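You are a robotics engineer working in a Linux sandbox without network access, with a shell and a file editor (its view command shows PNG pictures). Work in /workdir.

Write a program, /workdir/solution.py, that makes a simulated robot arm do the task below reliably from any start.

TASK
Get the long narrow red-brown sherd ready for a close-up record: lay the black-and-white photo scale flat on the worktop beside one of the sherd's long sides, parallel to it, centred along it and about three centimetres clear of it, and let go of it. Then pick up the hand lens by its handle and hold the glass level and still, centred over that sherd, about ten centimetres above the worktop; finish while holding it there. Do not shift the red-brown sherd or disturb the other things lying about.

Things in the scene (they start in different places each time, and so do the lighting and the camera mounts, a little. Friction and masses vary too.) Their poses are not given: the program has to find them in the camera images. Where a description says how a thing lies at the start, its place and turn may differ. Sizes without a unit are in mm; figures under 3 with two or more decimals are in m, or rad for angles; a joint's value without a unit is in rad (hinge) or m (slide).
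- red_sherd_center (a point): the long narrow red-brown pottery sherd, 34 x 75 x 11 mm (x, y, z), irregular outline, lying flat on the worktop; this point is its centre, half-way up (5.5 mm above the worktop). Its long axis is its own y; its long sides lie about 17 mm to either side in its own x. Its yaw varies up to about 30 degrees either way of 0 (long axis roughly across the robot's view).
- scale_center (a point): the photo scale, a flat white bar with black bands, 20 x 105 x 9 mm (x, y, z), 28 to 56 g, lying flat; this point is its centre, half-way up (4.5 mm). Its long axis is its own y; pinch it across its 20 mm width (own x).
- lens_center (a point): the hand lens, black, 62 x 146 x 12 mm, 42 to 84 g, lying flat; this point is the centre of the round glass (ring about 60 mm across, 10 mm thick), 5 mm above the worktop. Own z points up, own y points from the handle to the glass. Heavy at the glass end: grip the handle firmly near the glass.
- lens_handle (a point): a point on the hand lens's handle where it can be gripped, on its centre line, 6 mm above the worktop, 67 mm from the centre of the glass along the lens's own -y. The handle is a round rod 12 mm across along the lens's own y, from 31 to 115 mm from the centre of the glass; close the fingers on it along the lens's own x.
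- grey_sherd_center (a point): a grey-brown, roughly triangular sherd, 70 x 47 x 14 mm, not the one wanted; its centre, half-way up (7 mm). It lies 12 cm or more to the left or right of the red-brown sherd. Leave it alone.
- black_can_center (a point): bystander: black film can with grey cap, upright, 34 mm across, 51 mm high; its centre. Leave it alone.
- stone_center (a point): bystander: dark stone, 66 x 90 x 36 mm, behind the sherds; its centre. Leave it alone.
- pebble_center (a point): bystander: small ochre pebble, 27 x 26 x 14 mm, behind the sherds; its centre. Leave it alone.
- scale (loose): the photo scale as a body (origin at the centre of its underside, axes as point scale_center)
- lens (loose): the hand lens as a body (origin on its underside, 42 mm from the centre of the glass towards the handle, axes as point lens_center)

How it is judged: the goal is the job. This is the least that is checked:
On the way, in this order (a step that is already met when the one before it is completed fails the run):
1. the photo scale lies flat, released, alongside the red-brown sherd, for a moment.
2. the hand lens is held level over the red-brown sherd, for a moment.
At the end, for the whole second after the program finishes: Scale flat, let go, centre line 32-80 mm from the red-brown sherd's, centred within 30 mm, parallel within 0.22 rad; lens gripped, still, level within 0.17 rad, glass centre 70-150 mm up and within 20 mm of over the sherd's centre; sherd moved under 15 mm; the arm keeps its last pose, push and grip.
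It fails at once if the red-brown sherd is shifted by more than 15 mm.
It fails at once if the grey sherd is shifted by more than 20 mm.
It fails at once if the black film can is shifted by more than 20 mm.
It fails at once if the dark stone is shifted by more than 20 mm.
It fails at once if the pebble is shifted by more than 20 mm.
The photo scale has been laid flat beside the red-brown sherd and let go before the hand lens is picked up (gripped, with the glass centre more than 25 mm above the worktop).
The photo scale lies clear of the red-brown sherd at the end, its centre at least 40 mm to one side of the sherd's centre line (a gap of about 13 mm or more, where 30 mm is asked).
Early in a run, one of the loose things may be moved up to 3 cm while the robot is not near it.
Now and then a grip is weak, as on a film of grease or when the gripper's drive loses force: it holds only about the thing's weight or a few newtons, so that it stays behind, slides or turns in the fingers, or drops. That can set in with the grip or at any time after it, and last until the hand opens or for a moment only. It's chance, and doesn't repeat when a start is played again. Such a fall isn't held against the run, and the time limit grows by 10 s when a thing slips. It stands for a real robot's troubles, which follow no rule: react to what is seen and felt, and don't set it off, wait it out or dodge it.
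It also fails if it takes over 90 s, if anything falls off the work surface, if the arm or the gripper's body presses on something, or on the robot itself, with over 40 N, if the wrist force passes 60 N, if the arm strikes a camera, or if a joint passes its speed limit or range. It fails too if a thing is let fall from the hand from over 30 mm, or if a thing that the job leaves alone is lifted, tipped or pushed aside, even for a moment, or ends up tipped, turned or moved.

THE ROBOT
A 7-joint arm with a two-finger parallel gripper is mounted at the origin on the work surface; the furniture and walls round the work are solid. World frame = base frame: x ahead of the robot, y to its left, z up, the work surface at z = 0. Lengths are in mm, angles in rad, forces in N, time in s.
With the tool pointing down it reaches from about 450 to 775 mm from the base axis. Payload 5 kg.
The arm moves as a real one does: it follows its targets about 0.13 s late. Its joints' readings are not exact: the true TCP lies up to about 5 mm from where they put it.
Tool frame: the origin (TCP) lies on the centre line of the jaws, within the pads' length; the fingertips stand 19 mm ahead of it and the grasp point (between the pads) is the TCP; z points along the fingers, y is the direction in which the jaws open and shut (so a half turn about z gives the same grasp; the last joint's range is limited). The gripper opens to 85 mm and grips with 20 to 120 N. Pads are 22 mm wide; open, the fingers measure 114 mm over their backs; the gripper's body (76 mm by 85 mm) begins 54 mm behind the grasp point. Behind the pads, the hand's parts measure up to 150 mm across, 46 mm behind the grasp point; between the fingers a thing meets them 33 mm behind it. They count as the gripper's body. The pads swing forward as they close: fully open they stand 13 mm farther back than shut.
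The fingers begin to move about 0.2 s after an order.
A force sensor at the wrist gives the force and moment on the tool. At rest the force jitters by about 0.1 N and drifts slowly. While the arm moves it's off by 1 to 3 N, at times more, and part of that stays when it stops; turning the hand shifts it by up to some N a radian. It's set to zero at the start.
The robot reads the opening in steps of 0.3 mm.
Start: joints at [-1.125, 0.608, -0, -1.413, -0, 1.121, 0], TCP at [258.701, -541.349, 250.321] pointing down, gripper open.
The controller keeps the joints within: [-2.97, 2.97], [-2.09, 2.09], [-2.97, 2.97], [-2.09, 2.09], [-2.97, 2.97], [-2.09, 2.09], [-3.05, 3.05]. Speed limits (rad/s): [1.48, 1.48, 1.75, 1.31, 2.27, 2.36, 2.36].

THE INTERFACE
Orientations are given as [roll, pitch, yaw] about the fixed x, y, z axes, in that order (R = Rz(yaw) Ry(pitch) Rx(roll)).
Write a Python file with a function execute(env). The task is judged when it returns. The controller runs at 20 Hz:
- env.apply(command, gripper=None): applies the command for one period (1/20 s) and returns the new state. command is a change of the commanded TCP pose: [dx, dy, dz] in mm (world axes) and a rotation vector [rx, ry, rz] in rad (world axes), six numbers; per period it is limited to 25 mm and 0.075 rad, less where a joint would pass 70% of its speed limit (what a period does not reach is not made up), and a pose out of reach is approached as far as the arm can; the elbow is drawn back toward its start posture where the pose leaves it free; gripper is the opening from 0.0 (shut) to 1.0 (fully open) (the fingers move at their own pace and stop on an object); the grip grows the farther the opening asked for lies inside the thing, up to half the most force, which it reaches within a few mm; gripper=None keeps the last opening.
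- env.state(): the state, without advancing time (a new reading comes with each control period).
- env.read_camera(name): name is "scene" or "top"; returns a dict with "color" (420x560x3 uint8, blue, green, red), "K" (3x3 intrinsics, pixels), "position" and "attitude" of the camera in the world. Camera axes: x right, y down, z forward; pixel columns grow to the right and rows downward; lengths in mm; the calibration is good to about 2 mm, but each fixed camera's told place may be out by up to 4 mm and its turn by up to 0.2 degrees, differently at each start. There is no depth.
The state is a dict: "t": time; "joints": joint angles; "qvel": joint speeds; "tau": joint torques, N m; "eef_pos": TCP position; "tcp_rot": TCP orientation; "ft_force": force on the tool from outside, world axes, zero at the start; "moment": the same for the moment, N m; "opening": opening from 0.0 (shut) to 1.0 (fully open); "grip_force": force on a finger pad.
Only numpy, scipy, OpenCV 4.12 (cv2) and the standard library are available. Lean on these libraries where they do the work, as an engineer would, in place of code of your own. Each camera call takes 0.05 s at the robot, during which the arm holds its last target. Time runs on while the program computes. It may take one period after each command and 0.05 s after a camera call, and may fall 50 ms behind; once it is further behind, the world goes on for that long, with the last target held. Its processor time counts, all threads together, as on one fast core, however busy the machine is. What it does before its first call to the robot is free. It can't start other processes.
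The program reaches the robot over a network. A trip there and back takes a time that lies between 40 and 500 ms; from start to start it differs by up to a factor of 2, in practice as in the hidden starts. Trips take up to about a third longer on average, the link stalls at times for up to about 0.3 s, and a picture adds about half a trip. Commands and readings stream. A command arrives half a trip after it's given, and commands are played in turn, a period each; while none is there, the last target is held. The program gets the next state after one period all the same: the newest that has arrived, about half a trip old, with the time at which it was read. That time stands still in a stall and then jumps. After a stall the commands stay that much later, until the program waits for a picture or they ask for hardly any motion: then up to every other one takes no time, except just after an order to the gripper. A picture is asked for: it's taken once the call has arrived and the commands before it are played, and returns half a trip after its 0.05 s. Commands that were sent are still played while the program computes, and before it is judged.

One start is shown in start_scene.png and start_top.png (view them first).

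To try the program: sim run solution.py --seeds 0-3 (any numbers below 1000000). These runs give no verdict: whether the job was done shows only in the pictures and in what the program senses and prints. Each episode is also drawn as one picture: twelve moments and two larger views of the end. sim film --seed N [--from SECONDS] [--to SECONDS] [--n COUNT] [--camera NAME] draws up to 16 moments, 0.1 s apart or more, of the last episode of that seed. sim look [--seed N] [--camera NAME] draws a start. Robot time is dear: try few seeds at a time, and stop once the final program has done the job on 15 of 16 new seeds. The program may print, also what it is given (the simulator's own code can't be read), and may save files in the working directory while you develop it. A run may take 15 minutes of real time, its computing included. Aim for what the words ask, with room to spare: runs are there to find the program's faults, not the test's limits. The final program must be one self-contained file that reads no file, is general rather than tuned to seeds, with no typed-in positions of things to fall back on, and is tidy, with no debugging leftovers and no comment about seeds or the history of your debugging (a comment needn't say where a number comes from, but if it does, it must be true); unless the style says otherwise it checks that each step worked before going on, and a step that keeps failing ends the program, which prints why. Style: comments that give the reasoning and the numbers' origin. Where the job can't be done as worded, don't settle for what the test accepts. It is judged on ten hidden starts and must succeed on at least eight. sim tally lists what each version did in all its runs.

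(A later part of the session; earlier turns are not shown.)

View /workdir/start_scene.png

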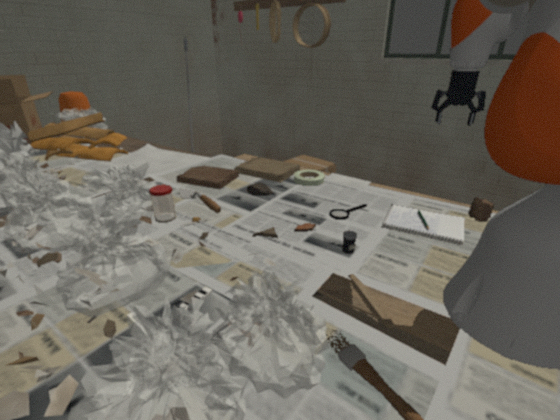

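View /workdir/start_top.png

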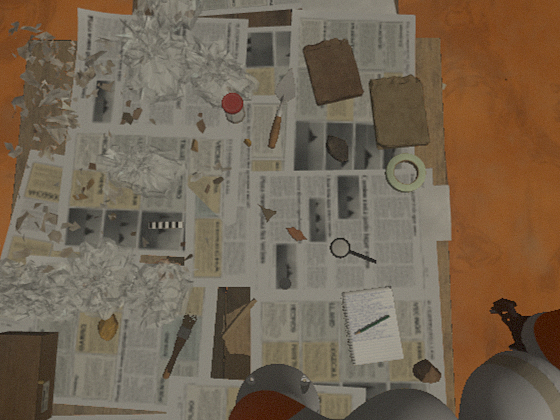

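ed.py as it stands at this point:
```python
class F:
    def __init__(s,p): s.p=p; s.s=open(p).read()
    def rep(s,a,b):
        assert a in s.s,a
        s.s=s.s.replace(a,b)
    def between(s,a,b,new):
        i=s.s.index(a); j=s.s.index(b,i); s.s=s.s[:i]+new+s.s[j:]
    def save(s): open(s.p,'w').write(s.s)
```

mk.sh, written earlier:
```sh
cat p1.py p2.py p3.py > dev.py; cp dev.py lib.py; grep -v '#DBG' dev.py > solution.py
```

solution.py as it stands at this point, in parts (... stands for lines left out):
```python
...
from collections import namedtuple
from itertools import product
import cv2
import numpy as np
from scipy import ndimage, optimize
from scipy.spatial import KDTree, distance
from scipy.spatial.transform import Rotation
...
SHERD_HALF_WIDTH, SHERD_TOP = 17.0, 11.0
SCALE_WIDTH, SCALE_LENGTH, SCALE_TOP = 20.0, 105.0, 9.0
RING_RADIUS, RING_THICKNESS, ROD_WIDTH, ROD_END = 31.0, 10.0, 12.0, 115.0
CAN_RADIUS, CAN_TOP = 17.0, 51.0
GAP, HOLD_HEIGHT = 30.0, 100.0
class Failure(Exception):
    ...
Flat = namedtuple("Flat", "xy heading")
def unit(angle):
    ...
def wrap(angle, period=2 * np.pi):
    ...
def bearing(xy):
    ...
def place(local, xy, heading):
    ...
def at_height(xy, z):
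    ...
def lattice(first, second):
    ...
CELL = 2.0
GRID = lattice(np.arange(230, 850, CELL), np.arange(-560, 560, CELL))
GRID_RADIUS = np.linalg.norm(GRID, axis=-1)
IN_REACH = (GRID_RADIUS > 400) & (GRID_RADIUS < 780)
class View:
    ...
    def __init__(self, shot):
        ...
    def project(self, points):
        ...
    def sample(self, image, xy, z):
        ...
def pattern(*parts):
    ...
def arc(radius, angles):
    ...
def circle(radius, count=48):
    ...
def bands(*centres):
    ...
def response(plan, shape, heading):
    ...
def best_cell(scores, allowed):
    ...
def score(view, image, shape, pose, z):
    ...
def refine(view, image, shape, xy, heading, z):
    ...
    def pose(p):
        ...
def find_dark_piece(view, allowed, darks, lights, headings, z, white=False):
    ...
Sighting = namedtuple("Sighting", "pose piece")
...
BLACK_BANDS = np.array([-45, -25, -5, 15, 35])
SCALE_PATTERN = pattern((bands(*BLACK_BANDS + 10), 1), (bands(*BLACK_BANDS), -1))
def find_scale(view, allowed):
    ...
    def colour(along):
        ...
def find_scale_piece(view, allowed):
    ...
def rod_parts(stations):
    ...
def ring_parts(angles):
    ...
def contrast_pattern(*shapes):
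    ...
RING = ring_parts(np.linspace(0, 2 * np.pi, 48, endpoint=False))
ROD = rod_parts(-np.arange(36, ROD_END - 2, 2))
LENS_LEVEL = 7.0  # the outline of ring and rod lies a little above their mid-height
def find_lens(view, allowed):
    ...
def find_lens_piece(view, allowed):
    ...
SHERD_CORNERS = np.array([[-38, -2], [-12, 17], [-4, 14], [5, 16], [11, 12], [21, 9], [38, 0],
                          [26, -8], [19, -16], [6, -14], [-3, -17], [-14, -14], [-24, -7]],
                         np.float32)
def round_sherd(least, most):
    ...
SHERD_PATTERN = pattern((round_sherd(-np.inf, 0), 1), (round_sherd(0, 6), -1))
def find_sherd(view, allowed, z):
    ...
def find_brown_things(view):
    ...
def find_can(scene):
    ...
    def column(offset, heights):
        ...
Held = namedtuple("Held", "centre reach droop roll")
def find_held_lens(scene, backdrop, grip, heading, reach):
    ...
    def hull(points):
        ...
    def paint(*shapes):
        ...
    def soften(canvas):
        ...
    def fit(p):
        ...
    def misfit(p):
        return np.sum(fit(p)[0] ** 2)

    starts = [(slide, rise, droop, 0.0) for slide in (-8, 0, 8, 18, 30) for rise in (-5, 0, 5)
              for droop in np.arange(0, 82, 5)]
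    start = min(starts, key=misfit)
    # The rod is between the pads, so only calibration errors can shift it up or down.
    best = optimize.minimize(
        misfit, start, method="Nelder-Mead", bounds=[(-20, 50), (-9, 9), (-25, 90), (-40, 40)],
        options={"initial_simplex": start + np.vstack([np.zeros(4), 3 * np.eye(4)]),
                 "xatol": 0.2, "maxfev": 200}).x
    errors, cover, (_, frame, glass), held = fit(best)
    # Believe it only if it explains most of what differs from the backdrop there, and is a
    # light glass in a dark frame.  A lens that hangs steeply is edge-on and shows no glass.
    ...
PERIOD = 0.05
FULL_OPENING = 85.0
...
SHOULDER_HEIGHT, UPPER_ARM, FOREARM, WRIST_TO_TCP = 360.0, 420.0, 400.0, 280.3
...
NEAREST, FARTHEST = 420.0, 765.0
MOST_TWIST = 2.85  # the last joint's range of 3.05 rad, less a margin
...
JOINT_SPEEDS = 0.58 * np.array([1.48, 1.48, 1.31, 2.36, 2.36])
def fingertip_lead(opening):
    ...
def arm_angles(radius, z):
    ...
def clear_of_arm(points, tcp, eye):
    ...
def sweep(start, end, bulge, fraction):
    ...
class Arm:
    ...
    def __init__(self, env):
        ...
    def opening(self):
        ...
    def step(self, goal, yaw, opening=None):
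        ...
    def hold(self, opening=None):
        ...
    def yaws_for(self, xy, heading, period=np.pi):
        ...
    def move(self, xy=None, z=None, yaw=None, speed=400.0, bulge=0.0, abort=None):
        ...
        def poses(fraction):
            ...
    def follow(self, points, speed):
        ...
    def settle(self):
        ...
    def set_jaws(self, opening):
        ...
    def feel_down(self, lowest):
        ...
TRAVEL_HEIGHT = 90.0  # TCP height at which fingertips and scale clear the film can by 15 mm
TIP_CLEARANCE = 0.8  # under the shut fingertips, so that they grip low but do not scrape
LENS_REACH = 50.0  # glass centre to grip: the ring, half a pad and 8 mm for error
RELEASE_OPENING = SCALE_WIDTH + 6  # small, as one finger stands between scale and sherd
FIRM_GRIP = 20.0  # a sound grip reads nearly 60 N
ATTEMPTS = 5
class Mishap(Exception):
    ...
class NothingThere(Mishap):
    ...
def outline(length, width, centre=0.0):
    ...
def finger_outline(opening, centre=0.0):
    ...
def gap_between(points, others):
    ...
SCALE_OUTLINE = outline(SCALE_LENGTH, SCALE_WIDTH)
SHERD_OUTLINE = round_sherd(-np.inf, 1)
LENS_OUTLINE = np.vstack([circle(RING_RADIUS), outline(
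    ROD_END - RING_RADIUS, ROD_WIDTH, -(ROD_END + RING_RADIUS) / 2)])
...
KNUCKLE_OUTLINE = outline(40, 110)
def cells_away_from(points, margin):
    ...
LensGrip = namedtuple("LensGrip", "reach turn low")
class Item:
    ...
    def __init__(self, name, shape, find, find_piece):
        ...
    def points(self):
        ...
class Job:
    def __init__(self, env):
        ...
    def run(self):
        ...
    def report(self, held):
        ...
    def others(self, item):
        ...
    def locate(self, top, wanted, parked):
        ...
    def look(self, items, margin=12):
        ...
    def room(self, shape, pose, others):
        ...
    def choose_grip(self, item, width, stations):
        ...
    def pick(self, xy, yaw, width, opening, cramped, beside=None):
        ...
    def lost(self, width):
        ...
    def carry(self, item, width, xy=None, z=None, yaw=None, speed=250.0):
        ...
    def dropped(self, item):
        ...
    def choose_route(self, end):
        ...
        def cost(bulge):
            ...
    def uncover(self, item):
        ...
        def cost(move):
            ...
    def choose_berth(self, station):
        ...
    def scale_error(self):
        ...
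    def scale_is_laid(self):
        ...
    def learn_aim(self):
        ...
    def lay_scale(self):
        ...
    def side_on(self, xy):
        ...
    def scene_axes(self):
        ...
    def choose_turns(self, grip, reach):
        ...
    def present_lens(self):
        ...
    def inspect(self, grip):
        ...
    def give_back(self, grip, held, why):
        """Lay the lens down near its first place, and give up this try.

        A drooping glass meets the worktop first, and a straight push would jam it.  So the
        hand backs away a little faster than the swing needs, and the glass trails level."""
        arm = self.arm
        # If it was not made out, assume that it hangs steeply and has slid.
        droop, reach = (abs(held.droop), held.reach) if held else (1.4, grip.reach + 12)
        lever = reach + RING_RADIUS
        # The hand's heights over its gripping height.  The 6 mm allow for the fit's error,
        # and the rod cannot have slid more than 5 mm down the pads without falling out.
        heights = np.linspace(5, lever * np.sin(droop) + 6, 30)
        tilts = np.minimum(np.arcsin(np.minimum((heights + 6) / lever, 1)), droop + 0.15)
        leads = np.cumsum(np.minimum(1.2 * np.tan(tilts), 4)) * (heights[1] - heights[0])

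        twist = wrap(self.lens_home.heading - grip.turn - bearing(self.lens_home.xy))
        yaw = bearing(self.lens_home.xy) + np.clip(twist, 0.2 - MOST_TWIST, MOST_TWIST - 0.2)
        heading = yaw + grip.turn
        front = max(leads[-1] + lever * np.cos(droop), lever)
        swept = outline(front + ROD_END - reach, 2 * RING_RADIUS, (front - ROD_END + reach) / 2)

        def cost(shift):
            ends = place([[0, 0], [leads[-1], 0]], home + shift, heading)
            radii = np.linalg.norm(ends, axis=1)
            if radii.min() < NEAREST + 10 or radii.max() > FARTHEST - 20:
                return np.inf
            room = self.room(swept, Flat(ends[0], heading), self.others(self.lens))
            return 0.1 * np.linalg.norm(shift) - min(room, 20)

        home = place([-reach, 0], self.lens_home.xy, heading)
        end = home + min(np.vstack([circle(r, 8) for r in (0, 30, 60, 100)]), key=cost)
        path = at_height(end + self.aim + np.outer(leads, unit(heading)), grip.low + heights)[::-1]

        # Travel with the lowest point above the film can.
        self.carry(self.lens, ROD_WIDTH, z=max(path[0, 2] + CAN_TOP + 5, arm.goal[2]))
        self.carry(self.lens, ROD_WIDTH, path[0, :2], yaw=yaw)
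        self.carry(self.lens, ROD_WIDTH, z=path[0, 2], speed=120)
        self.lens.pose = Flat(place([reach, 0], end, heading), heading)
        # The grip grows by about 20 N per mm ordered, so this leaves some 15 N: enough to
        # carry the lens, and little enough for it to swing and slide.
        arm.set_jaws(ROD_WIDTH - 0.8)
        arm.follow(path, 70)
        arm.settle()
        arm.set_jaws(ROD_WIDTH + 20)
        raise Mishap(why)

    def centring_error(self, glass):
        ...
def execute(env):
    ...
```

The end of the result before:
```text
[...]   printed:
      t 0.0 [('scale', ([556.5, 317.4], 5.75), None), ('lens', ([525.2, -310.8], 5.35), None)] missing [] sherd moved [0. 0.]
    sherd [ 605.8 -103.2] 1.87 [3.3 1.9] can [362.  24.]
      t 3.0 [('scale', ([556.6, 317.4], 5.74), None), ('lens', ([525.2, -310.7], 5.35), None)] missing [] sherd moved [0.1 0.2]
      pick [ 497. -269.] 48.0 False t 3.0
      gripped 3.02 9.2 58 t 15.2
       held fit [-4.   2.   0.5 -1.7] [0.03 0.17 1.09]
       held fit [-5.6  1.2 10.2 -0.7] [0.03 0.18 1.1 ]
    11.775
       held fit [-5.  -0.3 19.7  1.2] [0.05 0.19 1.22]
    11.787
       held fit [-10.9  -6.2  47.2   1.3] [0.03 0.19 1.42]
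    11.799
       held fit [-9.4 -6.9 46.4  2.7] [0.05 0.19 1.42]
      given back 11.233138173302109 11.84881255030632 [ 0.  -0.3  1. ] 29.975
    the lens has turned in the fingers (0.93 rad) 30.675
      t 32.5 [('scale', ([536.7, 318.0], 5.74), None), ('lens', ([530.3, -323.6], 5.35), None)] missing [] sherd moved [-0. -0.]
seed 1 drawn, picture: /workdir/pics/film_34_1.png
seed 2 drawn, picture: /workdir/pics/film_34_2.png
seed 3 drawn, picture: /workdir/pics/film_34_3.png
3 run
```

```bash
cd /workdir; python3 - <<'E'
from ed import F
f=F('p3.py')
f.rep("0.1 * np.linalg.norm(shift) - min(room, 20)","0.2 * np.linalg.norm(shift) - min(room, 12)")
f.rep("The grip grows by about 20 N per mm ordered, so this leaves some 15 N: enough to\n        # carry the lens, and little enough for it to swing and slide.","This order measured about 12 N: enough to carry the lens, and little enough for it\n        # to swing and slide.")
f.save()
f=F('p2.py'); f.rep("(-9, 9), (-25, 90), (-40, 40)]","(-12, 12), (-25, 90), (-40, 40)]"); f.save()
E
sh mk.sh; awk 'length>100' solution.py; grep -n "LOG\|print" solution.py; sed -n '1,/^# -* the job/p' solution.py
```

```bash
cd /workdir; sim run solution.py --seeds 1000-1007
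```

```text
78:        # Most of the worktop is paper; this rank lies above the print and below glints.
85:        # The logarithm keeps black on dark print comparable with black on white paper.
154:    Going by the weakest of these contrasts rejects mere edges and thin lines of print."""
315:        # Yellowed newsprint is warm too, but it is nearly as light as white paper.
326:    """Where the film can stands.  From above its cap is as grey as the print, so it is
707:                    print(f"Only part of the {item.name} shows; drawing it into the open.")
718:                print(f"Trying again: {mishap}.")
728:        print(f"Done. Scale: {gap:.0f} mm clear of the sherd, "
931:            # It was only print or a scrap, so seek the thing elsewhere.
1174:        print(f"Stopped: {failure}.")
"""Lay the photo scale beside the red-brown sherd, then hold the hand lens over the sherd.

Units are mm, rad, N and s.  The top camera finds things on the worktop, the fingertips
feel for the worktop's height, and the oblique scene camera checks the lens in the hand.
"""
from collections import namedtuple
from itertools import product

import cv2
import numpy as np
from scipy import ndimage, optimize
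from scipy.spatial import KDTree, distance
from scipy.spatial.transform import Rotation

cv2.setNumThreads(1)

# Sizes from the task description.
SHERD_HALF_WIDTH, SHERD_TOP = 17.0, 11.0
SCALE_WIDTH, SCALE_LENGTH, SCALE_TOP = 20.0, 105.0, 9.0
RING_RADIUS, RING_THICKNESS, ROD_WIDTH, ROD_END = 31.0, 10.0, 12.0, 115.0
CAN_RADIUS, CAN_TOP = 17.0, 51.0
GAP, HOLD_HEIGHT = 30.0, 100.0


class Failure(Exception):
    """A step could not be done; the message says why."""


# A thing lying flat: its place (x, y) and the heading of its long axis.
Flat = namedtuple("Flat", "xy heading")


def unit(angle):
    return np.array([np.cos(angle), np.sin(angle)])


def wrap(angle, period=2 * np.pi):
    return (angle + period / 2) % period - period / 2


def bearing(xy):
    return np.arctan2(xy[1], xy[0])


def place(local, xy, heading):
    """World (x, y) of points given as (along, across) a thing's long axis."""
    return xy + np.asarray(local) @ np.array([unit(heading), unit(heading + np.pi / 2)])


def at_height(xy, z):
    xy = np.asarray(xy, float)
    return np.concatenate([xy, np.broadcast_to(z, xy.shape[:-1])[..., None]], -1)


def lattice(first, second):
    return np.stack(np.meshgrid(first, second, indexing="ij"), -1).astype(float)


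# ---------------------------------------------------------------- seeing

# The part of the worktop that is searched: all the arm can reach in front of it, in
# cells a little finer than the top camera's 3 mm pixels.
CELL = 2.0
GRID = lattice(np.arange(230, 850, CELL), np.arange(-560, 560, CELL))
GRID_RADIUS = np.linalg.norm(GRID, axis=-1)
IN_REACH = (GRID_RADIUS > 400) & (GRID_RADIUS < 780)


class View:
    """One picture, scaled so that newspaper is white (1, 1, 1) whatever the lighting."""

    def __init__(self, shot):
        self.K = np.asarray(shot["K"], float)
        self.eye = np.asarray(shot["position"], float)
        self.axes = Rotation.from_euler("xyz", shot["attitude"]).as_matrix()
        image = shot["color"].astype(np.float32)
        samples = self.sample(image, GRID[::5, ::5], 0.0)[IN_REACH[::5, ::5]]
        # Most of the worktop is paper; this rank lies above the print and below glints.
        paper = np.percentile(samples, 75, axis=0).astype(np.float32)
        self.colour = image / paper
        blue, green, red = cv2.split(self.colour)
        self.grey = (blue + green + red) / 3
        # Black is dark in every channel, unlike the brown things.
        self.value = np.clip(np.maximum(np.maximum(blue, green), red), 0.12, 1.1)
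        # The logarithm keeps black on dark print comparable with black on white paper.
        self.shade = np.log(self.value)
        # The root is a middle way: white bands still count, also in the arm's shadow.
        self.tone = np.sqrt(self.grey)
        # Red beyond what yellowed paper, wood and the grey-brown sherd have.
        self.redness = (red - 1.4 * green + 0.4 * blue) / (3 * self.grey + 0.1)

    def project(self, points):
        p = (points - self.eye) @ (self.axes @ self.K.T)
        return p[..., :2] / p[..., 2:]

    def sample(self, image, xy, z):
        """The image's values at the world points (xy, z); xy is a 2-D array of points."""
        pixels = self.project(at_height(xy, z)).astype(np.float32)
        return cv2.remap(image, pixels, None, cv2.INTER_LINEAR, borderMode=cv2.BORDER_REPLICATE)


def pattern(*parts):
    """Points and weights from (points, weight) parts; each part counts by its mean."""
    points = [p.reshape(-1, 2) for p, _ in parts]
    weights = [np.full(len(p), w / len(p)) for p, (_, w) in zip(points, parts)]
    return np.vstack(points), np.concatenate(weights)


def arc(radius, angles):
    return radius * unit(angles).T


def circle(radius, count=48):
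    return arc(radius, np.linspace(0, 2 * np.pi, count, endpoint=False))


def bands(*centres):
    return lattice(np.add.outer(centres, [-3, -1, 1, 3]).ravel(), np.linspace(-9, 9, 10))


def response(plan, shape, heading):
    """A pattern's score at every cell of a plan view, for one heading."""
    cells = np.rint(place(shape[0], 0.0, heading) / CELL).astype(int)
    half = np.abs(cells).max()
    kernel = np.zeros((2 * half + 1, 2 * half + 1), np.float32)
    np.add.at(kernel, tuple((cells + half).T), shape[1])
    return cv2.filter2D(plan, -1, kernel)


def best_cell(scores, allowed):
    """The highest of the allowed scores, and its place."""
    scores = np.where(allowed, scores, 0)
    return scores.max(), GRID.reshape(-1, 2)[scores.argmax()]


def score(view, image, shape, pose, z):
    return float(view.sample(image, place(shape[0], *pose)[None], z)[0] @ shape[1])


def refine(view, image, shape, xy, heading, z):
    """Climb to the best match near a coarse one.  Returns (score, Flat)."""
    def pose(p):
        return Flat(xy + p[:2], heading + p[2] / 40)  # a 40 mm lever makes turns like shifts

    best = optimize.minimize(
        lambda p: -score(view, image, shape, pose(p), z), np.zeros(3), method="Nelder-Mead",
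        options={"initial_simplex": np.vstack([np.zeros(3), 2 * np.eye(3)]),
                 "xatol": 0.1, "fatol": 1e-3})
    return -best.fun, pose(best.x)


def find_dark_piece(view, allowed, darks, lights, headings, z, white=False):
    """The place where all the `darks` are darkest against all the `lights`.
    Going by the weakest of these contrasts rejects mere edges and thin lines of print."""
    blue, _, red = cv2.split(view.sample(view.colour, GRID, z))
    value = view.sample(view.value, GRID, z)
    # Stray brown shards are nearly as dark as the black parts, so warmth counts against them.
    dark_plan = value + np.clip(red - blue, 0, None)
    light_plan = np.minimum(value, blue) if white else value
    matches = []
    for heading in headings:
        dark, light = ([response(plan, pattern((part, 1)), heading) for part in parts]
                       for plan, parts in ((dark_plan, darks), (light_plan, lights)))
        matches.append((*best_cell(np.min(light, axis=0) - np.max(dark, axis=0), allowed), heading))
    contrast, xy, heading = max(matches, key=lambda m: m[0])
    return contrast, Flat(xy, heading)


# What a search found.  Crumpled paper can cover most of a thing: then `piece` names the
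# part that shows ("band", "rod", "ring" or "arc") and the pose is that part's; else it is None.
Sighting = namedtuple("Sighting", "pose piece")

# As measured in the pictures, the scale's five black bands are 10 mm wide and 20 mm apart,
# starting at one end.  Light parts weigh plus and dark ones minus.
BLACK_BANDS = np.array([-45, -25, -5, 15, 35])
SCALE_PATTERN = pattern((bands(*BLACK_BANDS + 10), 1), (bands(*BLACK_BANDS), -1))


def find_scale(view, allowed):
    """The whole scale if both its ends show."""
    plan = view.sample(view.tone, GRID, SCALE_TOP)
    matches = []
    for heading in np.radians(np.arange(0, 180, 10)):
        scores = response(plan, SCALE_PATTERN, heading)
        # Turned end for end the pattern is its own negative, so one pass tries both ways.
        matches += [(*best_cell(scores, allowed), heading),
                    (*best_cell(-scores, allowed), heading + np.pi)]
    matches.sort(key=lambda m: -m[0])
    contrast, pose = max((refine(view, view.tone, SCALE_PATTERN, xy, heading, SCALE_TOP)
                          for _, xy, heading in matches[:4]), key=lambda m: m[0])

    # The black bands look the same from either end, and in shadow the white end may be darker
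    # than the paper.  It is the end whose colour matches the white band next to it.
    def colour(along):
        patch = place(lattice(along + np.array([-2, 0, 2]), np.linspace(-6, 6, 7)), *pose)
        return view.sample(view.colour, patch, SCALE_TOP).mean(axis=(0, 1))

    if np.linalg.norm(colour(-58) - colour(-35)) < np.linalg.norm(colour(48) - colour(25)):
        pose = Flat(place([2 * BLACK_BANDS.mean(), 0], *pose), pose.heading + np.pi)
    ends = [score(view, view.tone, pattern((bands(b + 10), 1), (bands(b), -1)), pose, SCALE_TOP)
            for b in BLACK_BANDS[[0, -1]]]
    return Sighting(pose, None) if contrast > 0.25 and min(ends) > 0.55 * contrast else None


def find_scale_piece(view, allowed):
    """One black band between two white ones."""
    contrast, pose = find_dark_piece(view, allowed, [bands(0)[:, 1:5], bands(0)[:, 5:9]],
                                     [bands(-10), bands(10)],
                                     np.radians(np.arange(0, 180, 15)), SCALE_TOP, white=True)
    # The ground beyond the band's ends centres the fit across the scale.
    beyond = lattice([-3, -1, 1, 3], [13, 15, 17])
    stripes = pattern((bands(-10, 10), 1), (beyond, 0.25), (-beyond, 0.25), (bands(0), -1.5))
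    if contrast > 0.35:
        return Sighting(refine(view, view.value, stripes, *pose, SCALE_TOP)[1], "band")
    return None


def rod_parts(stations):
    """The black of the rod, and the ground on each side of it."""
    return (lattice(stations, [-4, -2, 0, 2, 4]),
            (lattice(stations, [-11, -9]), lattice(stations, [9, 11])))


def ring_parts(angles):
    """The black of the ring, which looks about 5 mm wide, and the glass and ground by it."""
    return arc(28.5, angles), (arc(22, angles), arc(35, angles))


def contrast_pattern(*shapes):
    return pattern(*[(part, weight / len(shapes)) for dark, lights in shapes
                     for part, weight in ((dark, -1), (lights[0], 0.5), (lights[1], 0.5))])


RING = ring_parts(np.linspace(0, 2 * np.pi, 48, endpoint=False))
ROD = rod_parts(-np.arange(36, ROD_END - 2, 2))
LENS_LEVEL = 7.0  # the outline of ring and rod lies a little above their mid-height


def find_lens(view, allowed):
    """The whole lens if most of the ring and a stretch of the handle show, or else a ring
    alone.  The pose is the glass centre, with the heading from handle to glass."""
    plan = view.sample(view.shade, GRID, LENS_LEVEL)
    contrast, xy = best_cell(response(plan, contrast_pattern(RING), 0.0), allowed)
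    headings = np.radians(np.arange(0, 360, 3))
    rod, weights = contrast_pattern(ROD)
    rods = view.sample(view.shade, np.array([place(rod, xy, h) for h in headings]), LENS_LEVEL)
    _, pose = refine(view, view.shade, contrast_pattern(RING, ROD), xy,
                     headings[np.argmax(rods @ weights)], LENS_LEVEL)
    # Any dark strip beside the ring scores a little; the handle is black against both sides.
    dark, lights = ROD
    profile = [view.sample(view.shade, place(part, *pose), LENS_LEVEL).mean(axis=1)
               for part in (dark, *lights)]
    stretches = np.convolve(np.min(profile[1:], axis=0) - profile[0], np.ones(12) / 12, "valid")
    if contrast > 0.5 and stretches.max() > 0.4:
        return Sighting(pose, None)
    return Sighting(Flat(xy, 0.0), "ring") if contrast > 0.75 else None


def find_lens_piece(view, allowed):
    """A 24 mm stretch of the rod, or else a quarter of the ring, whose heading then points
    from the glass centre to the quarter that shows."""
    rod, sides = rod_parts(np.arange(-11, 12, 2))
    rod_contrast, rod_pose = find_dark_piece(view, allowed, [rod[:, :2], rod[:, 3:]], sides,
                                             np.radians(np.arange(0, 180, 15)), LENS_LEVEL)
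    quarter, sides = ring_parts(np.linspace(-0.8, 0.8, 18))
    arc_contrast, arc_pose = find_dark_piece(view, allowed, np.split(quarter, 3), sides,
                                             np.radians(np.arange(0, 360, 30)), LENS_LEVEL)
    if max(rod_contrast, arc_contrast) < 0.28:
        return None
    # The rod is the surer grip, so it wins a close call.
    if rod_contrast > 0.9 * arc_contrast:
        return Sighting(rod_pose, "rod")
    return Sighting(arc_pose, "arc")


# The sherd's outline (along, across), traced from top pictures and centred in its 75 x 34 box.
SHERD_CORNERS = np.array([[-38, -2], [-12, 17], [-4, 14], [5, 16], [11, 12], [21, 9], [38, 0],
                          [26, -8], [19, -16], [6, -14], [-3, -17], [-14, -14], [-24, -7]],
                         np.float32)


def round_sherd(least, most):
    """Points that lie between `least` and `most` mm outside the sherd's outline."""
    points = lattice(np.arange(-44, 45, 1.5), np.arange(-24, 25, 1.5)).reshape(-1, 2)
    outside = np.array([-cv2.pointPolygonTest(SHERD_CORNERS, tuple(p), True) for p in points])
    return points[(outside >= least) & (outside < most)]


SHERD_PATTERN = pattern((round_sherd(-np.inf, 0), 1), (round_sherd(0, 6), -1))


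def find_sherd(view, allowed, z):
    """The red patch most like the sherd's outline, as (likeness from 0 to 1, Flat)."""
    # Glare can halve the redness, so in the search all that is red enough counts the same.
    plan = np.clip(view.sample(view.redness, GRID, z) / 0.07, 0, 1)
    likeness, xy, heading = max(
        ((*best_cell(response(plan, SHERD_PATTERN, heading), allowed), heading)
         for heading in np.radians(np.arange(0, 180, 15))), key=lambda m: m[0])
    # The outline is nearly the same end for end, so that choice is left to the fine fit.
    return likeness, max((refine(view, view.redness, SHERD_PATTERN, xy, heading + turn, z)
                          for turn in (0, np.pi)), key=lambda m: m[0])[1]


def find_brown_things(view):
    """Cells that are darker than paper and warm in hue, as two masks: all of them, and those
    in patches as big as the grey sherd or the stone.  The rest are the pebble, scraps and
    bare wood, which cannot be told apart from above."""
    plan = view.sample(view.colour, GRID, SHERD_TOP)
    brown = np.zeros(IN_REACH.shape, bool)
    # A light blur keeps the sherds' thin tips; the dark stone's faint hue needs a heavy one.
    for blur, least_warmth, lightest in ((3, 0.06, 0.72), (7, 0.035, 0.35)):
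        smooth = cv2.blur(plan, (blur, blur))
        grey = smooth.mean(axis=2)
        warmth = (smooth[..., 2] - smooth[..., 0]) / (3 * grey + 0.05)
        # Yellowed newsprint is warm too, but it is nearly as light as white paper.
        brown |= ((warmth > least_warmth) & (grey < lightest)) | (warmth > 0.22)
    labels, _ = ndimage.label(brown)
    areas = np.bincount(labels.ravel()) * CELL ** 2
    spans = np.array([0] + [max(side.stop - side.start for side in box) * CELL
                            for box in ndimage.find_objects(labels)])
    # Specks under half the pebble's size are colour noise; the stone is 90 mm long.
    return brown & (areas > 200)[labels], brown & ((areas > 700) & (spans < 110))[labels]


def find_can(scene):
    """Where the film can stands.  From above its cap is as grey as the print, so it is
    sought from the side: a black upright with lighter ground to either side of it."""
    spots = GRID[::2, ::2]
    sight = spots - scene.eye[:2]
    across = sight[..., ::-1] * [-1, 1] / np.linalg.norm(sight, axis=-1, keepdims=True)

    def column(offset, heights):
        return np.array([scene.sample(scene.shade, spots + offset * across, z) for z in heights])

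    heights = (2, 12, 22, 32)
    body = np.concatenate([column(offset, heights) for offset in (-9, 0, 9)])
    around = [column(-26, heights), column(26, heights), column(0, [CAN_TOP]), column(0, [-20])]
    contrast = (np.mean([part.mean(axis=0) for part in around], axis=0)
                - 0.5 * (body.mean(axis=0) + body.max(axis=0)))
    contrast[(GRID_RADIUS[::2, ::2] < 280) | (GRID_RADIUS[::2, ::2] > 790)] = 0
    return spots.reshape(-1, 2)[contrast.argmax()]


# The lens in the hand: the glass centre, its distance from the grip, the droop of the glass
# end, and the roll about the handle.
Held = namedtuple("Held", "centre reach droop roll")


def find_held_lens(scene, backdrop, grip, heading, reach):
    """Fit a drawing of the lens to a side-on scene picture.  Returns Held, or None.

    `grip` is the point of the rod between the pads, `reach` the expected way from there to
    the glass centre, and `backdrop` a view of the scene from before the hand came."""
    ahead, side, up = np.array([[*unit(heading), 0], [*unit(heading + np.pi / 2), 0], [0, 0, 1]])
    corners = scene.project(grip + lattice([-85, reach + 55], [-reach - 70, 45]) @ [ahead, up])
    low = np.floor(corners.min(axis=(0, 1))).astype(int)
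    size = np.ceil(corners.max(axis=(0, 1))).astype(int) - low
    seen, behind = (cv2.getRectSubPix(view.grey, tuple(size), tuple(low + (size - 1) / 2))
                    for view in (scene, backdrop))
    fine = 4  # drawn this much finer than the picture, then averaged down

    def hull(points):
        pixels = (scene.project(points) - low + 0.5) * fine - 0.5
        return cv2.convexHull(np.rint(pixels * 16).astype(np.int32))

    def paint(*shapes):
        canvas = np.zeros(size[::-1] * fine, np.uint8)
        for points in shapes:
            cv2.fillConvexPoly(canvas, hull(points), 255, shift=4)
        return canvas

    def soften(canvas):
        # The scene camera blurs by a little under a pixel.
        small = cv2.resize(canvas, tuple(size), interpolation=cv2.INTER_AREA)
        return cv2.GaussianBlur(small.astype(np.float32) / 255, (5, 5), 0.8)

    # The hand is as black as the lens, so its pixels are left out of the fit.
    hand = np.array([[a * along, b * across, z] for a in (-1, 1) for b in (-1, 1)
                     for along, across, z in ((17, 22, -8), (24, 70, 50), (45, 70, 120))])
    hand = grip + hand @ [ahead, side, up]
    usable = soften(paint(hand[hand[:, 2] < grip[2] + 60], hand[hand[:, 2] > grip[2]])) < 0.1
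    rim = circle(1.0, 20)

    def fit(p):
        # Angles are scaled by 50 mm to be comparable with the shifts.
        slide, rise, droop, roll = p[0], p[1], p[2] / 50, p[3] / 50
        x, y, z = Rotation.from_euler("xyz", [roll, droop, heading]).as_matrix().T
        centre = grip + rise * up + (reach + slide) * x
        faces = [centre + h * z + rim @ [x, y] * RING_RADIUS * k
                 for k in (1.0, 0.84) for h in (-4, 4)]
        rod = np.vstack([centre - d * x + rim @ [y, z] * (ROD_WIDTH / 2 - 1)
                         for d in (RING_RADIUS, ROD_END)])
        whole = soften(paint(np.vstack(faces[:2]), rod))[usable]
        glass = soften(paint(faces[2]) & paint(faces[3]))[usable]
        # The tones of backdrop, frame and glass depend on the light and are solved for.
        parts = np.array([behind[usable] * (1 - whole), whole - glass, glass])
        tones = np.linalg.solve(parts @ parts.T + 1e-3 * np.eye(3), parts @ seen[usable])
        return tones @ parts - seen[usable], whole, tones, Held(centre, reach + slide, droop, roll)

    def misfit(p):
        return np.sum(fit(p)[0] ** 2)

    starts = [(slide, rise, droop, 0.0) for slide in (-8, 0, 8, 18, 30) for rise in (-5, 0, 5)
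              for droop in np.arange(0, 82, 5)]
    start = min(starts, key=misfit)
    # The rod is between the pads, so only calibration errors can shift it up or down.
    best = optimize.minimize(
        misfit, start, method="Nelder-Mead", bounds=[(-20, 50), (-12, 12), (-25, 90), (-40, 40)],
        options={"initial_simplex": start + np.vstack([np.zeros(4), 3 * np.eye(4)]),
                 "xatol": 0.2, "maxfev": 200}).x
    errors, cover, (_, frame, glass), held = fit(best)
    # Believe it only if it explains most of what differs from the backdrop there, and is a
    # light glass in a dark frame.  A lens that hangs steeply is edge-on and shows no glass.
    unexplained = (cover @ errors ** 2) / (cover @ (seen - behind)[usable] ** 2 + 1e-6)
    lens_like = frame < 0.5 and (glass > frame + 0.15 or held.droop > 0.7)
    return held if unexplained < 0.5 and lens_like else None


# ---------------------------------------------------------------- moving

PERIOD = 0.05
FULL_OPENING = 85.0
# Link lengths of this arm (an LBR iiwa 14); they reproduce the stated start pose.
SHOULDER_HEIGHT, UPPER_ARM, FOREARM, WRIST_TO_TCP = 360.0, 420.0, 400.0, 280.3
# With the tool down, the elbow's limit of 2.09 rad allows about 412 mm from the base axis.
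NEAREST, FARTHEST = 420.0, 765.0
MOST_TWIST = 2.85  # the last joint's range of 3.05 rad, less a margin
# The controller cuts commands short at 70 % of a joint's speed limit, so plan with 58 %.
# Order: base, shoulder, elbow, wrist pitch, wrist twist.
JOINT_SPEEDS = 0.58 * np.array([1.48, 1.48, 1.31, 2.36, 2.36])


def fingertip_lead(opening):
    """How far the fingertips stand below the TCP.  The pads swing on links; these sizes
    give the stated 19 mm when shut and 13 to 14 mm less when fully open."""
    return 19.0 - 57.0 + np.sqrt(57.0 ** 2 - (opening / 2 - 5.0) ** 2)


def arm_angles(radius, z):
    """Shoulder angle from upright and elbow bend, with the tool pointing down."""
    rise = z + WRIST_TO_TCP - SHOULDER_HEIGHT
    cosine = (radius ** 2 + rise ** 2 - UPPER_ARM ** 2 - FOREARM ** 2) / (2 * UPPER_ARM * FOREARM)
    bend = np.arccos(np.clip(cosine, -1, 1))
    lift = np.arctan2(FOREARM * np.sin(bend), UPPER_ARM + FOREARM * np.cos(bend))
    return np.arctan2(radius, rise) - lift, bend


def clear_of_arm(points, tcp, eye):
    """How far worktop points lie outside the patch that the arm hides from a camera above."""
    lean, _ = arm_angles(np.hypot(*tcp[:2]), tcp[2])
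    elbow = at_height(UPPER_ARM * np.sin(lean) * unit(bearing(tcp)),
                      SHOULDER_HEIGHT + UPPER_ARM * np.cos(lean))
    # A chain of balls (x, y, z, radius) as thick as the links look in the pictures.
    joints = np.array([[0, 0, SHOULDER_HEIGHT, 110], [*elbow, 130],
                       [*tcp[:2], tcp[2] + WRIST_TO_TCP, 82], [*tcp, 50]])
    balls = np.vstack([np.linspace(a, b, 7) for a, b in zip(joints, joints[1:])])
    grow = eye[2] / (eye[2] - balls[:, 2])
    centres = eye[:2] + (balls[:, :2] - eye[:2]) * grow[:, None]
    gaps = distance.cdist(points.reshape(-1, 2), centres) - balls[:, 3] * grow
    return gaps.min(axis=1).reshape(points.shape[:-1])


def sweep(start, end, bulge, fraction):
    """Points (x, y) on a swing round the base, bowed outward by `bulge` half-way."""
    radius = np.interp(fraction, [0, 1], [np.hypot(*start), np.hypot(*end)])
    angle = np.interp(fraction, [0, 1], [bearing(start), bearing(end)])
    return ((radius + bulge * np.sin(np.pi * fraction)) * unit(angle)).T


class Arm:
    """Tool-down motion.  The yaw is the heading of the tool's x, so the jaws close across it."""

    def __init__(self, env):
        self.env = env
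        self.state = env.state()
        self.goal = np.array(self.state["eef_pos"], float)  # sum of all commands sent
        self.yaw = float(self.state["tcp_rot"][2])

    @property
    def opening(self):
        return self.state["opening"] * FULL_OPENING

    def step(self, goal, yaw, opening=None):
        command = [*(goal - self.goal), 0.0, 0.0, yaw - self.yaw]
        self.state = self.env.apply(command, None if opening is None else opening / FULL_OPENING)
        self.goal, self.yaw = np.array(goal, float), yaw

    def hold(self, opening=None):
        self.step(self.goal, self.yaw, opening)

    def yaws_for(self, xy, heading, period=np.pi):
        """Tool yaws along `heading` that the last joint allows at xy, least turning first."""
        twist = self.yaw - bearing(self.goal)
        twists = wrap(heading - bearing(xy), period) + period * np.arange(-1, 2)
        twists = sorted(twists[np.abs(twists) < MOST_TWIST], key=lambda t: abs(t - twist))
        return [t + bearing(xy) for t in twists]

    def move(self, xy=None, z=None, yaw=None, speed=400.0, bulge=0.0, abort=None):
        """Send a smooth move, without waiting for the arm.  False if `abort` cut it short."""
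        start, start_yaw = self.goal, self.yaw
        xy = start[:2] if xy is None else xy
        z = start[2] if z is None else z
        if yaw is None:
            yaw = start_yaw + bearing(xy) - bearing(start)

        def poses(fraction):
            return (at_height(sweep(start[:2], xy, bulge, fraction),
                              start[2] + fraction * (z - start[2])),
                    start_yaw + fraction * (yaw - start_yaw))

        # Time each piece of the path by whichever limit binds there.
        fractions = np.linspace(0, 1, 41)
        points, yaws = poses(fractions)
        base = bearing(points.T)
        lean, bend = arm_angles(np.hypot(*points.T[:2]), points[:, 2])
        joints = np.column_stack([base, lean, bend, lean + bend, yaws - base])
        times = np.max([(np.abs(np.diff(joints, axis=0)) / JOINT_SPEEDS).max(axis=1),
                        np.linalg.norm(np.diff(points, axis=0), axis=1) / speed,
                        np.abs(np.diff(yaws)) / 1.3,  # the controller allows 1.5 rad/s
                        np.full(40, 1e-4)], axis=0)
        clock = np.concatenate([[0], np.cumsum(times)])
        # A constant pace smoothed over 0.4 s starts and stops gently.
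        pace = np.convolve(np.ones(int(np.ceil(clock[-1] / PERIOD))), np.hanning(10)[1:-1])
        progress = np.interp(np.cumsum(pace) / pace.sum() * clock[-1], clock, fractions)
        for point, turn in zip(*poses(progress)):
            self.step(point, turn)
            if abort and abort():
                return False
        return True

    def follow(self, points, speed):
        """Send a slow move along a line of (x, y, z) points, keeping the yaw."""
        way = np.concatenate([[0], np.cumsum(np.linalg.norm(np.diff(points, axis=0), axis=1))])
        for done in np.linspace(0, way[-1], int(way[-1] / speed / PERIOD) + 2):
            self.step(np.array([np.interp(done, way, axis) for axis in points.T]), self.yaw)

    def settle(self):
        """Wait until the readings show the arm at rest on its goal."""
        for _ in range(3):
            # The longest trip, a stall and the arm's lag together stay under 2 s.
            for _ in range(int(2 / PERIOD)):
                self.hold()
                shift = self.goal - self.state["eef_pos"]
                turn = (Rotation.from_euler("xyz", [np.pi, 0, self.yaw])
                        * Rotation.from_euler("xyz", self.state["tcp_rot"]).inv()).as_rotvec()
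                if np.linalg.norm(shift) < 0.4 and np.linalg.norm(turn) < 0.005:
                    return
            # The controller does not make up what it cut short, so send the remainder.
            for _ in range(20):
                self.state = self.env.apply([*(shift / 20), *(turn / 20)])
        raise Failure(f"the arm does not reach {self.goal.round()}")

    def set_jaws(self, opening):
        """Order an opening and wait until the fingers reach it or stop on something."""
        readings = []
        for _ in range(int(3 / PERIOD)):
            self.hold(opening)
            readings.append((self.state["t"], self.opening))
            recent = [o for t, o in readings if t > self.state["t"] - 0.2]
            started = abs(self.opening - readings[0][1]) > 2
            if abs(self.opening - opening) < 1 or (
                    started and len(recent) > 2 and np.ptp(recent) < 0.7):
                return

    def feel_down(self, lowest):
        """Creep down until something pushes back.  Returns the TCP height there, or None.

        Contact with the worktop measured about 40 N per mm, and the news of it comes a
        round trip late.  So the goal never leads the last reading by more than 0.8 mm:
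        whatever the link does, the push stays under about 35 N."""
        self.settle()
        resting = []
        for _ in range(4):
            self.hold()
            resting.append(self.state["ft_force"][2])
        for _ in range(int(20 / PERIOD)):
            height = self.state["eef_pos"][2]
            if self.state["ft_force"][2] - np.mean(resting) > 2.5:
                self.step(at_height(self.goal[:2], height), self.yaw)
                return height
            if height < lowest:
                break
            self.step(at_height(self.goal[:2], max(height - 0.8, self.goal[2] - 0.2)), self.yaw)
        return None


# ---------------------------------------------------------------- the job
```

```text
seed 1000: ran (41.63 s, 0.93 s of it while the program computed)
  peaks (forces smoothed over 0.04 s; joint_speed as a share of its limit): {'wrist_N': 23.18, 'joint_speed': 0.5}
  printed:
    Done. Scale: 30 mm clear of the sherd, 0 mm off centre, 0.00 rad off parallel. Lens: 3 mm off centre, 0.02 rad off level.
seed 1001: ran (76.37 s, 1.98 s of it while the program computed)
  peaks (forces smoothed over 0.04 s; joint_speed as a share of its limit): {'wrist_N': 24.88, 'joint_speed': 0.42}
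  printed:
    Only part of the scale shows; drawing it into the open.
    Trying again: the jaws shut on nothing.
    Only part of the scale shows; drawing it into the open.
    Done. Scale: 32 mm clear of the sherd, 8 mm off centre, 0.03 rad off parallel. Lens: 2 mm off centre, 0.02 rad off level.
seed 1002: ran (41.87 s, 1.09 s of it while the program computed)
  peaks (forces smoothed over 0.04 s; joint_speed as a share of its limit): {'wrist_N': 22.51, 'joint_speed': 0.58}
  printed:
    Done. Scale: 31 mm clear of the sherd, 0 mm off centre, 0.00 rad off parallel. Lens: 3 mm off centre, 0.01 rad off level.
seed 1003: ran (43.73 s, 0.9 s of it while the program computed)
  peaks (forces smoothed over 0.04 s; joint_speed as a share of its limit): {'wrist_N': 24.25, 'joint_speed': 0.45}
  printed:
    Done. Scale: 34 mm clear of the sherd, 4 mm off centre, 0.00 rad off parallel. Lens: 2 mm off centre, 0.00 rad off level.
seed 1004: ran (68.03 s, 1.49 s of it while the program computed)
  peaks (forces smoothed over 0.04 s; joint_speed as a share of its limit): {'wrist_N': 23.03, 'joint_speed': 0.55}
  printed:
    Trying again: the lens slipped out of the fingers.
    Trying again: the lens slipped out of the fingers.
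    Done. Scale: 29 mm clear of the sherd, 1 mm off centre, 0.01 rad off parallel. Lens: 3 mm off centre, 0.02 rad off level.
seed 1005: ran (44.38 s, 0.91 s of it while the program computed)
  peaks (forces smoothed over 0.04 s; joint_speed as a share of its limit): {'wrist_N': 28.75, 'joint_speed': 0.54}
  printed:
    Done. Scale: 28 mm clear of the sherd, 0 mm off centre, 0.02 rad off parallel. Lens: 2 mm off centre, 0.03 rad off level.
seed 1006: ran (48.35 s, 0.91 s of it while the program computed)
  peaks (forces smoothed over 0.04 s; joint_speed as a share of its limit): {'wrist_N': 26.85, 'joint_speed': 0.48}
  printed:
    Done. Scale: 33 mm clear of the sherd, 2 mm off centre, 0.00 rad off parallel. Lens: 2 mm off centre, 0.01 rad off level.
seed 1007: ran (43.57 s, 0.92 s of it while the program computed)
  peaks (forces smoothed over 0.04 s; joint_speed as a share of its limit): {'wrist_N': 26.53, 'joint_speed': 0.57}
  printed:
    Done. Scale: 32 mm clear of the sherd, 4 mm off centre, 0.00 rad off parallel. Lens: 2 mm off centre, 0.03 rad off level.
seed 1000 drawn, picture: /workdir/pics/film_42_1000.png
seed 1001 drawn, picture: /workdir/pics/film_42_1001.png
seed 1002 drawn, picture: /workdir/pics/film_42_1002.png
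seed 1003 drawn, picture: /workdir/pics/film_42_1003.png
seed 1004 drawn, picture: /workdir/pics/film_42_1004.png
seed 1005 drawn, picture: /workdir/pics/film_42_1005.png
seed 1006 drawn, picture: /workdir/pics/film_42_1006.png
seed 1007 drawn, picture: /workdir/pics/film_42_1007.png
8 run
```

View /workdir/pics/film_42_1004.png

View /workdir/pics/film_42_1001.png

```bash
cd /workdir; sim run solution.py --seeds 1008-1015
```

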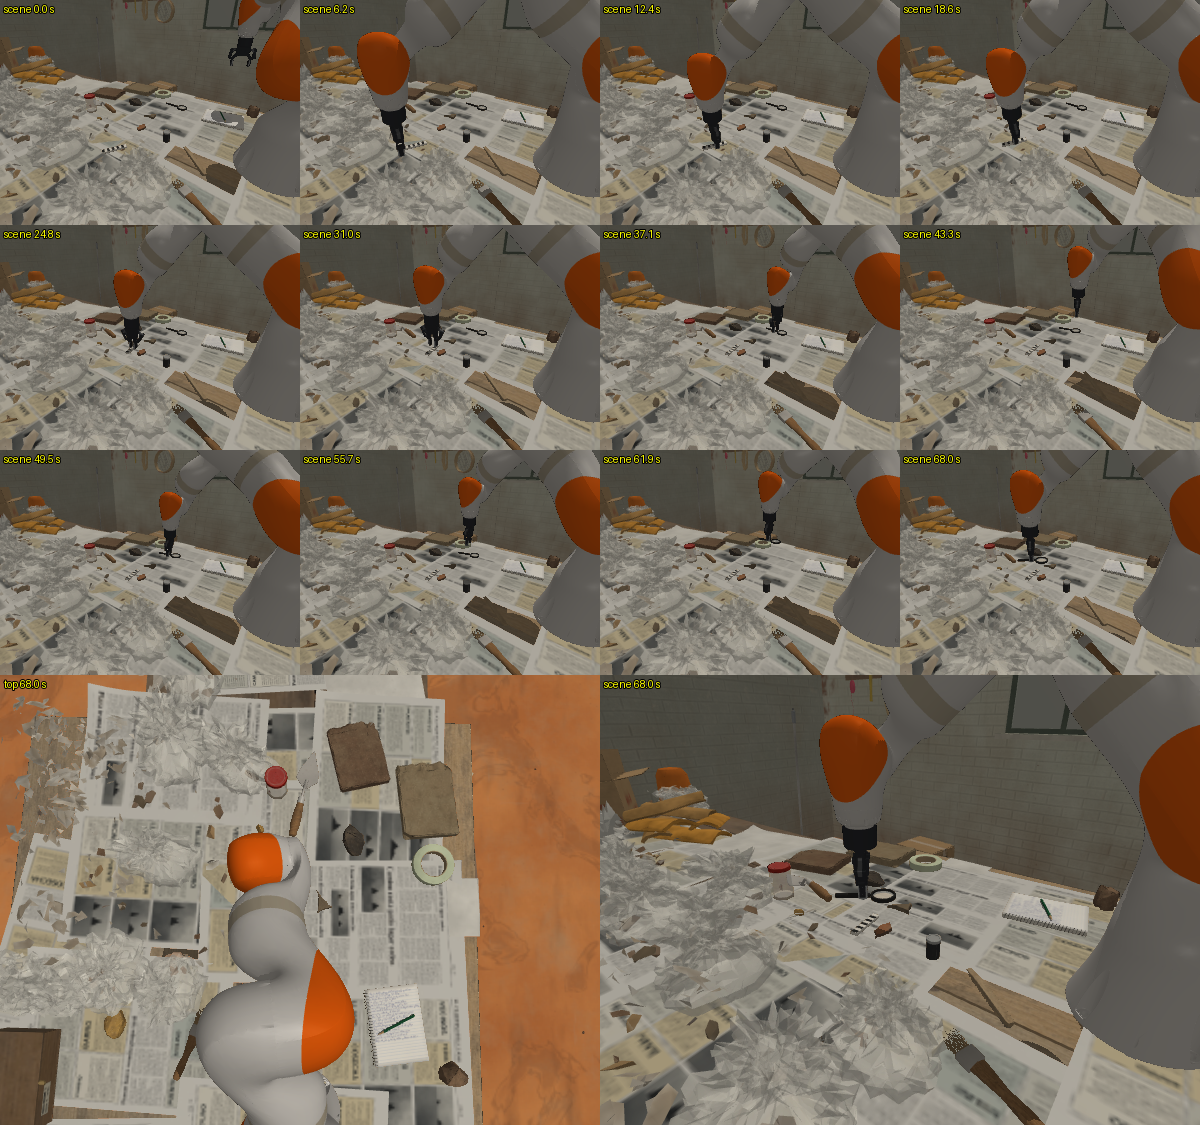

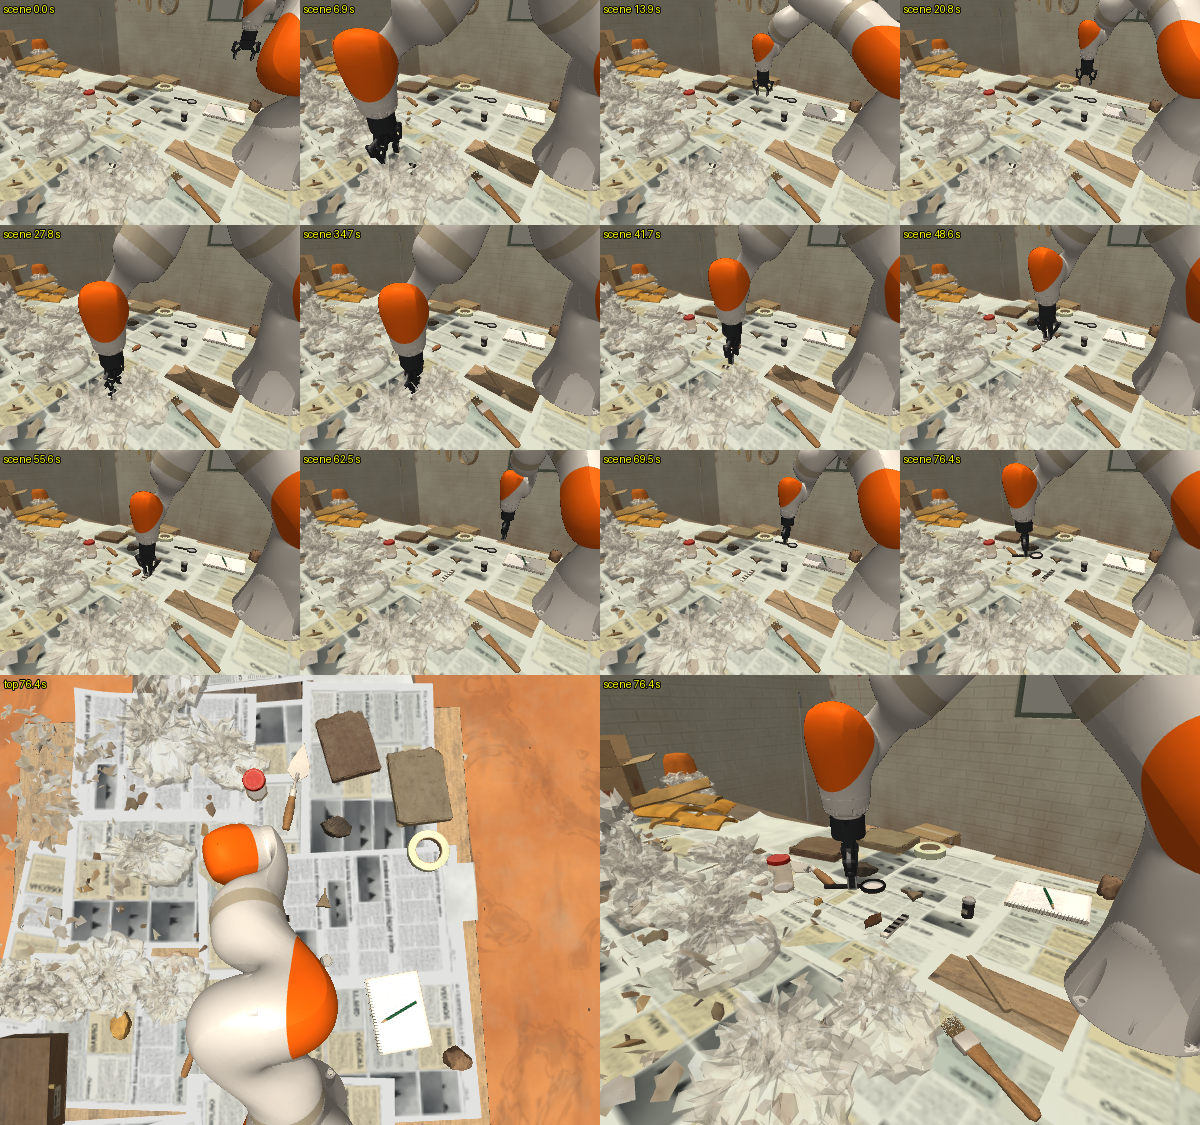

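```text
seed 1008: ran (44.58 s, 0.97 s of it while the program computed)
  peaks (forces smoothed over 0.04 s; joint_speed as a share of its limit): {'wrist_N': 22.78, 'joint_speed': 0.51}
  printed:
    Done. Scale: 25 mm clear of the sherd, 4 mm off centre, 0.00 rad off parallel. Lens: 2 mm off centre, 0.02 rad off level.
seed 1009: ran (66.65 s, 1.42 s of it while the program computed)
  peaks (forces smoothed over 0.04 s; joint_speed as a share of its limit): {'wrist_N': 20.06, 'joint_speed': 0.53}
  printed:
    Done. Scale: 30 mm clear of the sherd, 0 mm off centre, 0.01 rad off parallel. Lens: 2 mm off centre, 0.02 rad off level.
seed 1010: ran (56.14 s, 1.29 s of it while the program computed)
  peaks (forces smoothed over 0.04 s; joint_speed as a share of its limit): {'wrist_N': 24.15, 'joint_speed': 0.58}
  printed:
    Trying again: the scale slipped out of the fingers.
    Done. Scale: 36 mm clear of the sherd, 4 mm off centre, 0.00 rad off parallel. Lens: 1 mm off centre, 0.02 rad off level.
seed 1011: ran (48.33 s, 1.07 s of it while the program computed)
  peaks (forces smoothed over 0.04 s; joint_speed as a share of its limit): {'wrist_N': 37.03, 'joint_speed': 0.57}
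  printed:
    Done. Scale: 28 mm clear of the sherd, 2 mm off centre, 0.00 rad off parallel. Lens: 2 mm off centre, 0.04 rad off level.
seed 1012: ran (48.1 s, 1.03 s of it while the program computed)
  peaks (forces smoothed over 0.04 s; joint_speed as a share of its limit): {'wrist_N': 24.44, 'joint_speed': 0.53}
  printed:
    Done. Scale: 27 mm clear of the sherd, 4 mm off centre, 0.00 rad off parallel. Lens: 0 mm off centre, 0.01 rad off level.
seed 1013: ran (46.81 s, 1.02 s of it while the program computed)
  peaks (forces smoothed over 0.04 s; joint_speed as a share of its limit): {'wrist_N': 17.92, 'joint_speed': 0.45}
  printed:
    Done. Scale: 33 mm clear of the sherd, 1 mm off centre, 0.02 rad off parallel. Lens: 1 mm off centre, 0.01 rad off level.
seed 1014: ran (50.41 s, 1.16 s of it while the program computed)
  peaks (forces smoothed over 0.04 s; joint_speed as a share of its limit): {'wrist_N': 29.33, 'joint_speed': 0.44}
  printed:
    Done. Scale: 34 mm clear of the sherd, 2 mm off centre, 0.01 rad off parallel. Lens: 0 mm off centre, 0.01 rad off level.
seed 1015: ran (42.83 s, 1.21 s of it while the program computed)
  peaks (forces smoothed over 0.04 s; joint_speed as a share of its limit): {'wrist_N': 21.7, 'joint_speed': 0.53}
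  printed:
    Done. Scale: 21 mm clear of the sherd, 1 mm off centre, 0.01 rad off parallel. Lens: 0 mm off centre, 0.02 rad off level.
seed 1008 drawn, picture: /workdir/pics/film_50_1008.png
seed 1009 drawn, picture: /workdir/pics/film_50_1009.png
seed 1010 drawn, picture: /workdir/pics/film_50_1010.png
seed 1011 drawn, picture: /workdir/pics/film_50_1011.png
seed 1012 drawn, picture: /workdir/pics/film_50_1012.png
seed 1013 drawn, picture: /workdir/pics/film_50_1013.png
seed 1014 drawn, picture: /workdir/pics/film_50_1014.png
seed 1015 drawn, picture: /workdir/pics/film_50_1015.png
8 run
```

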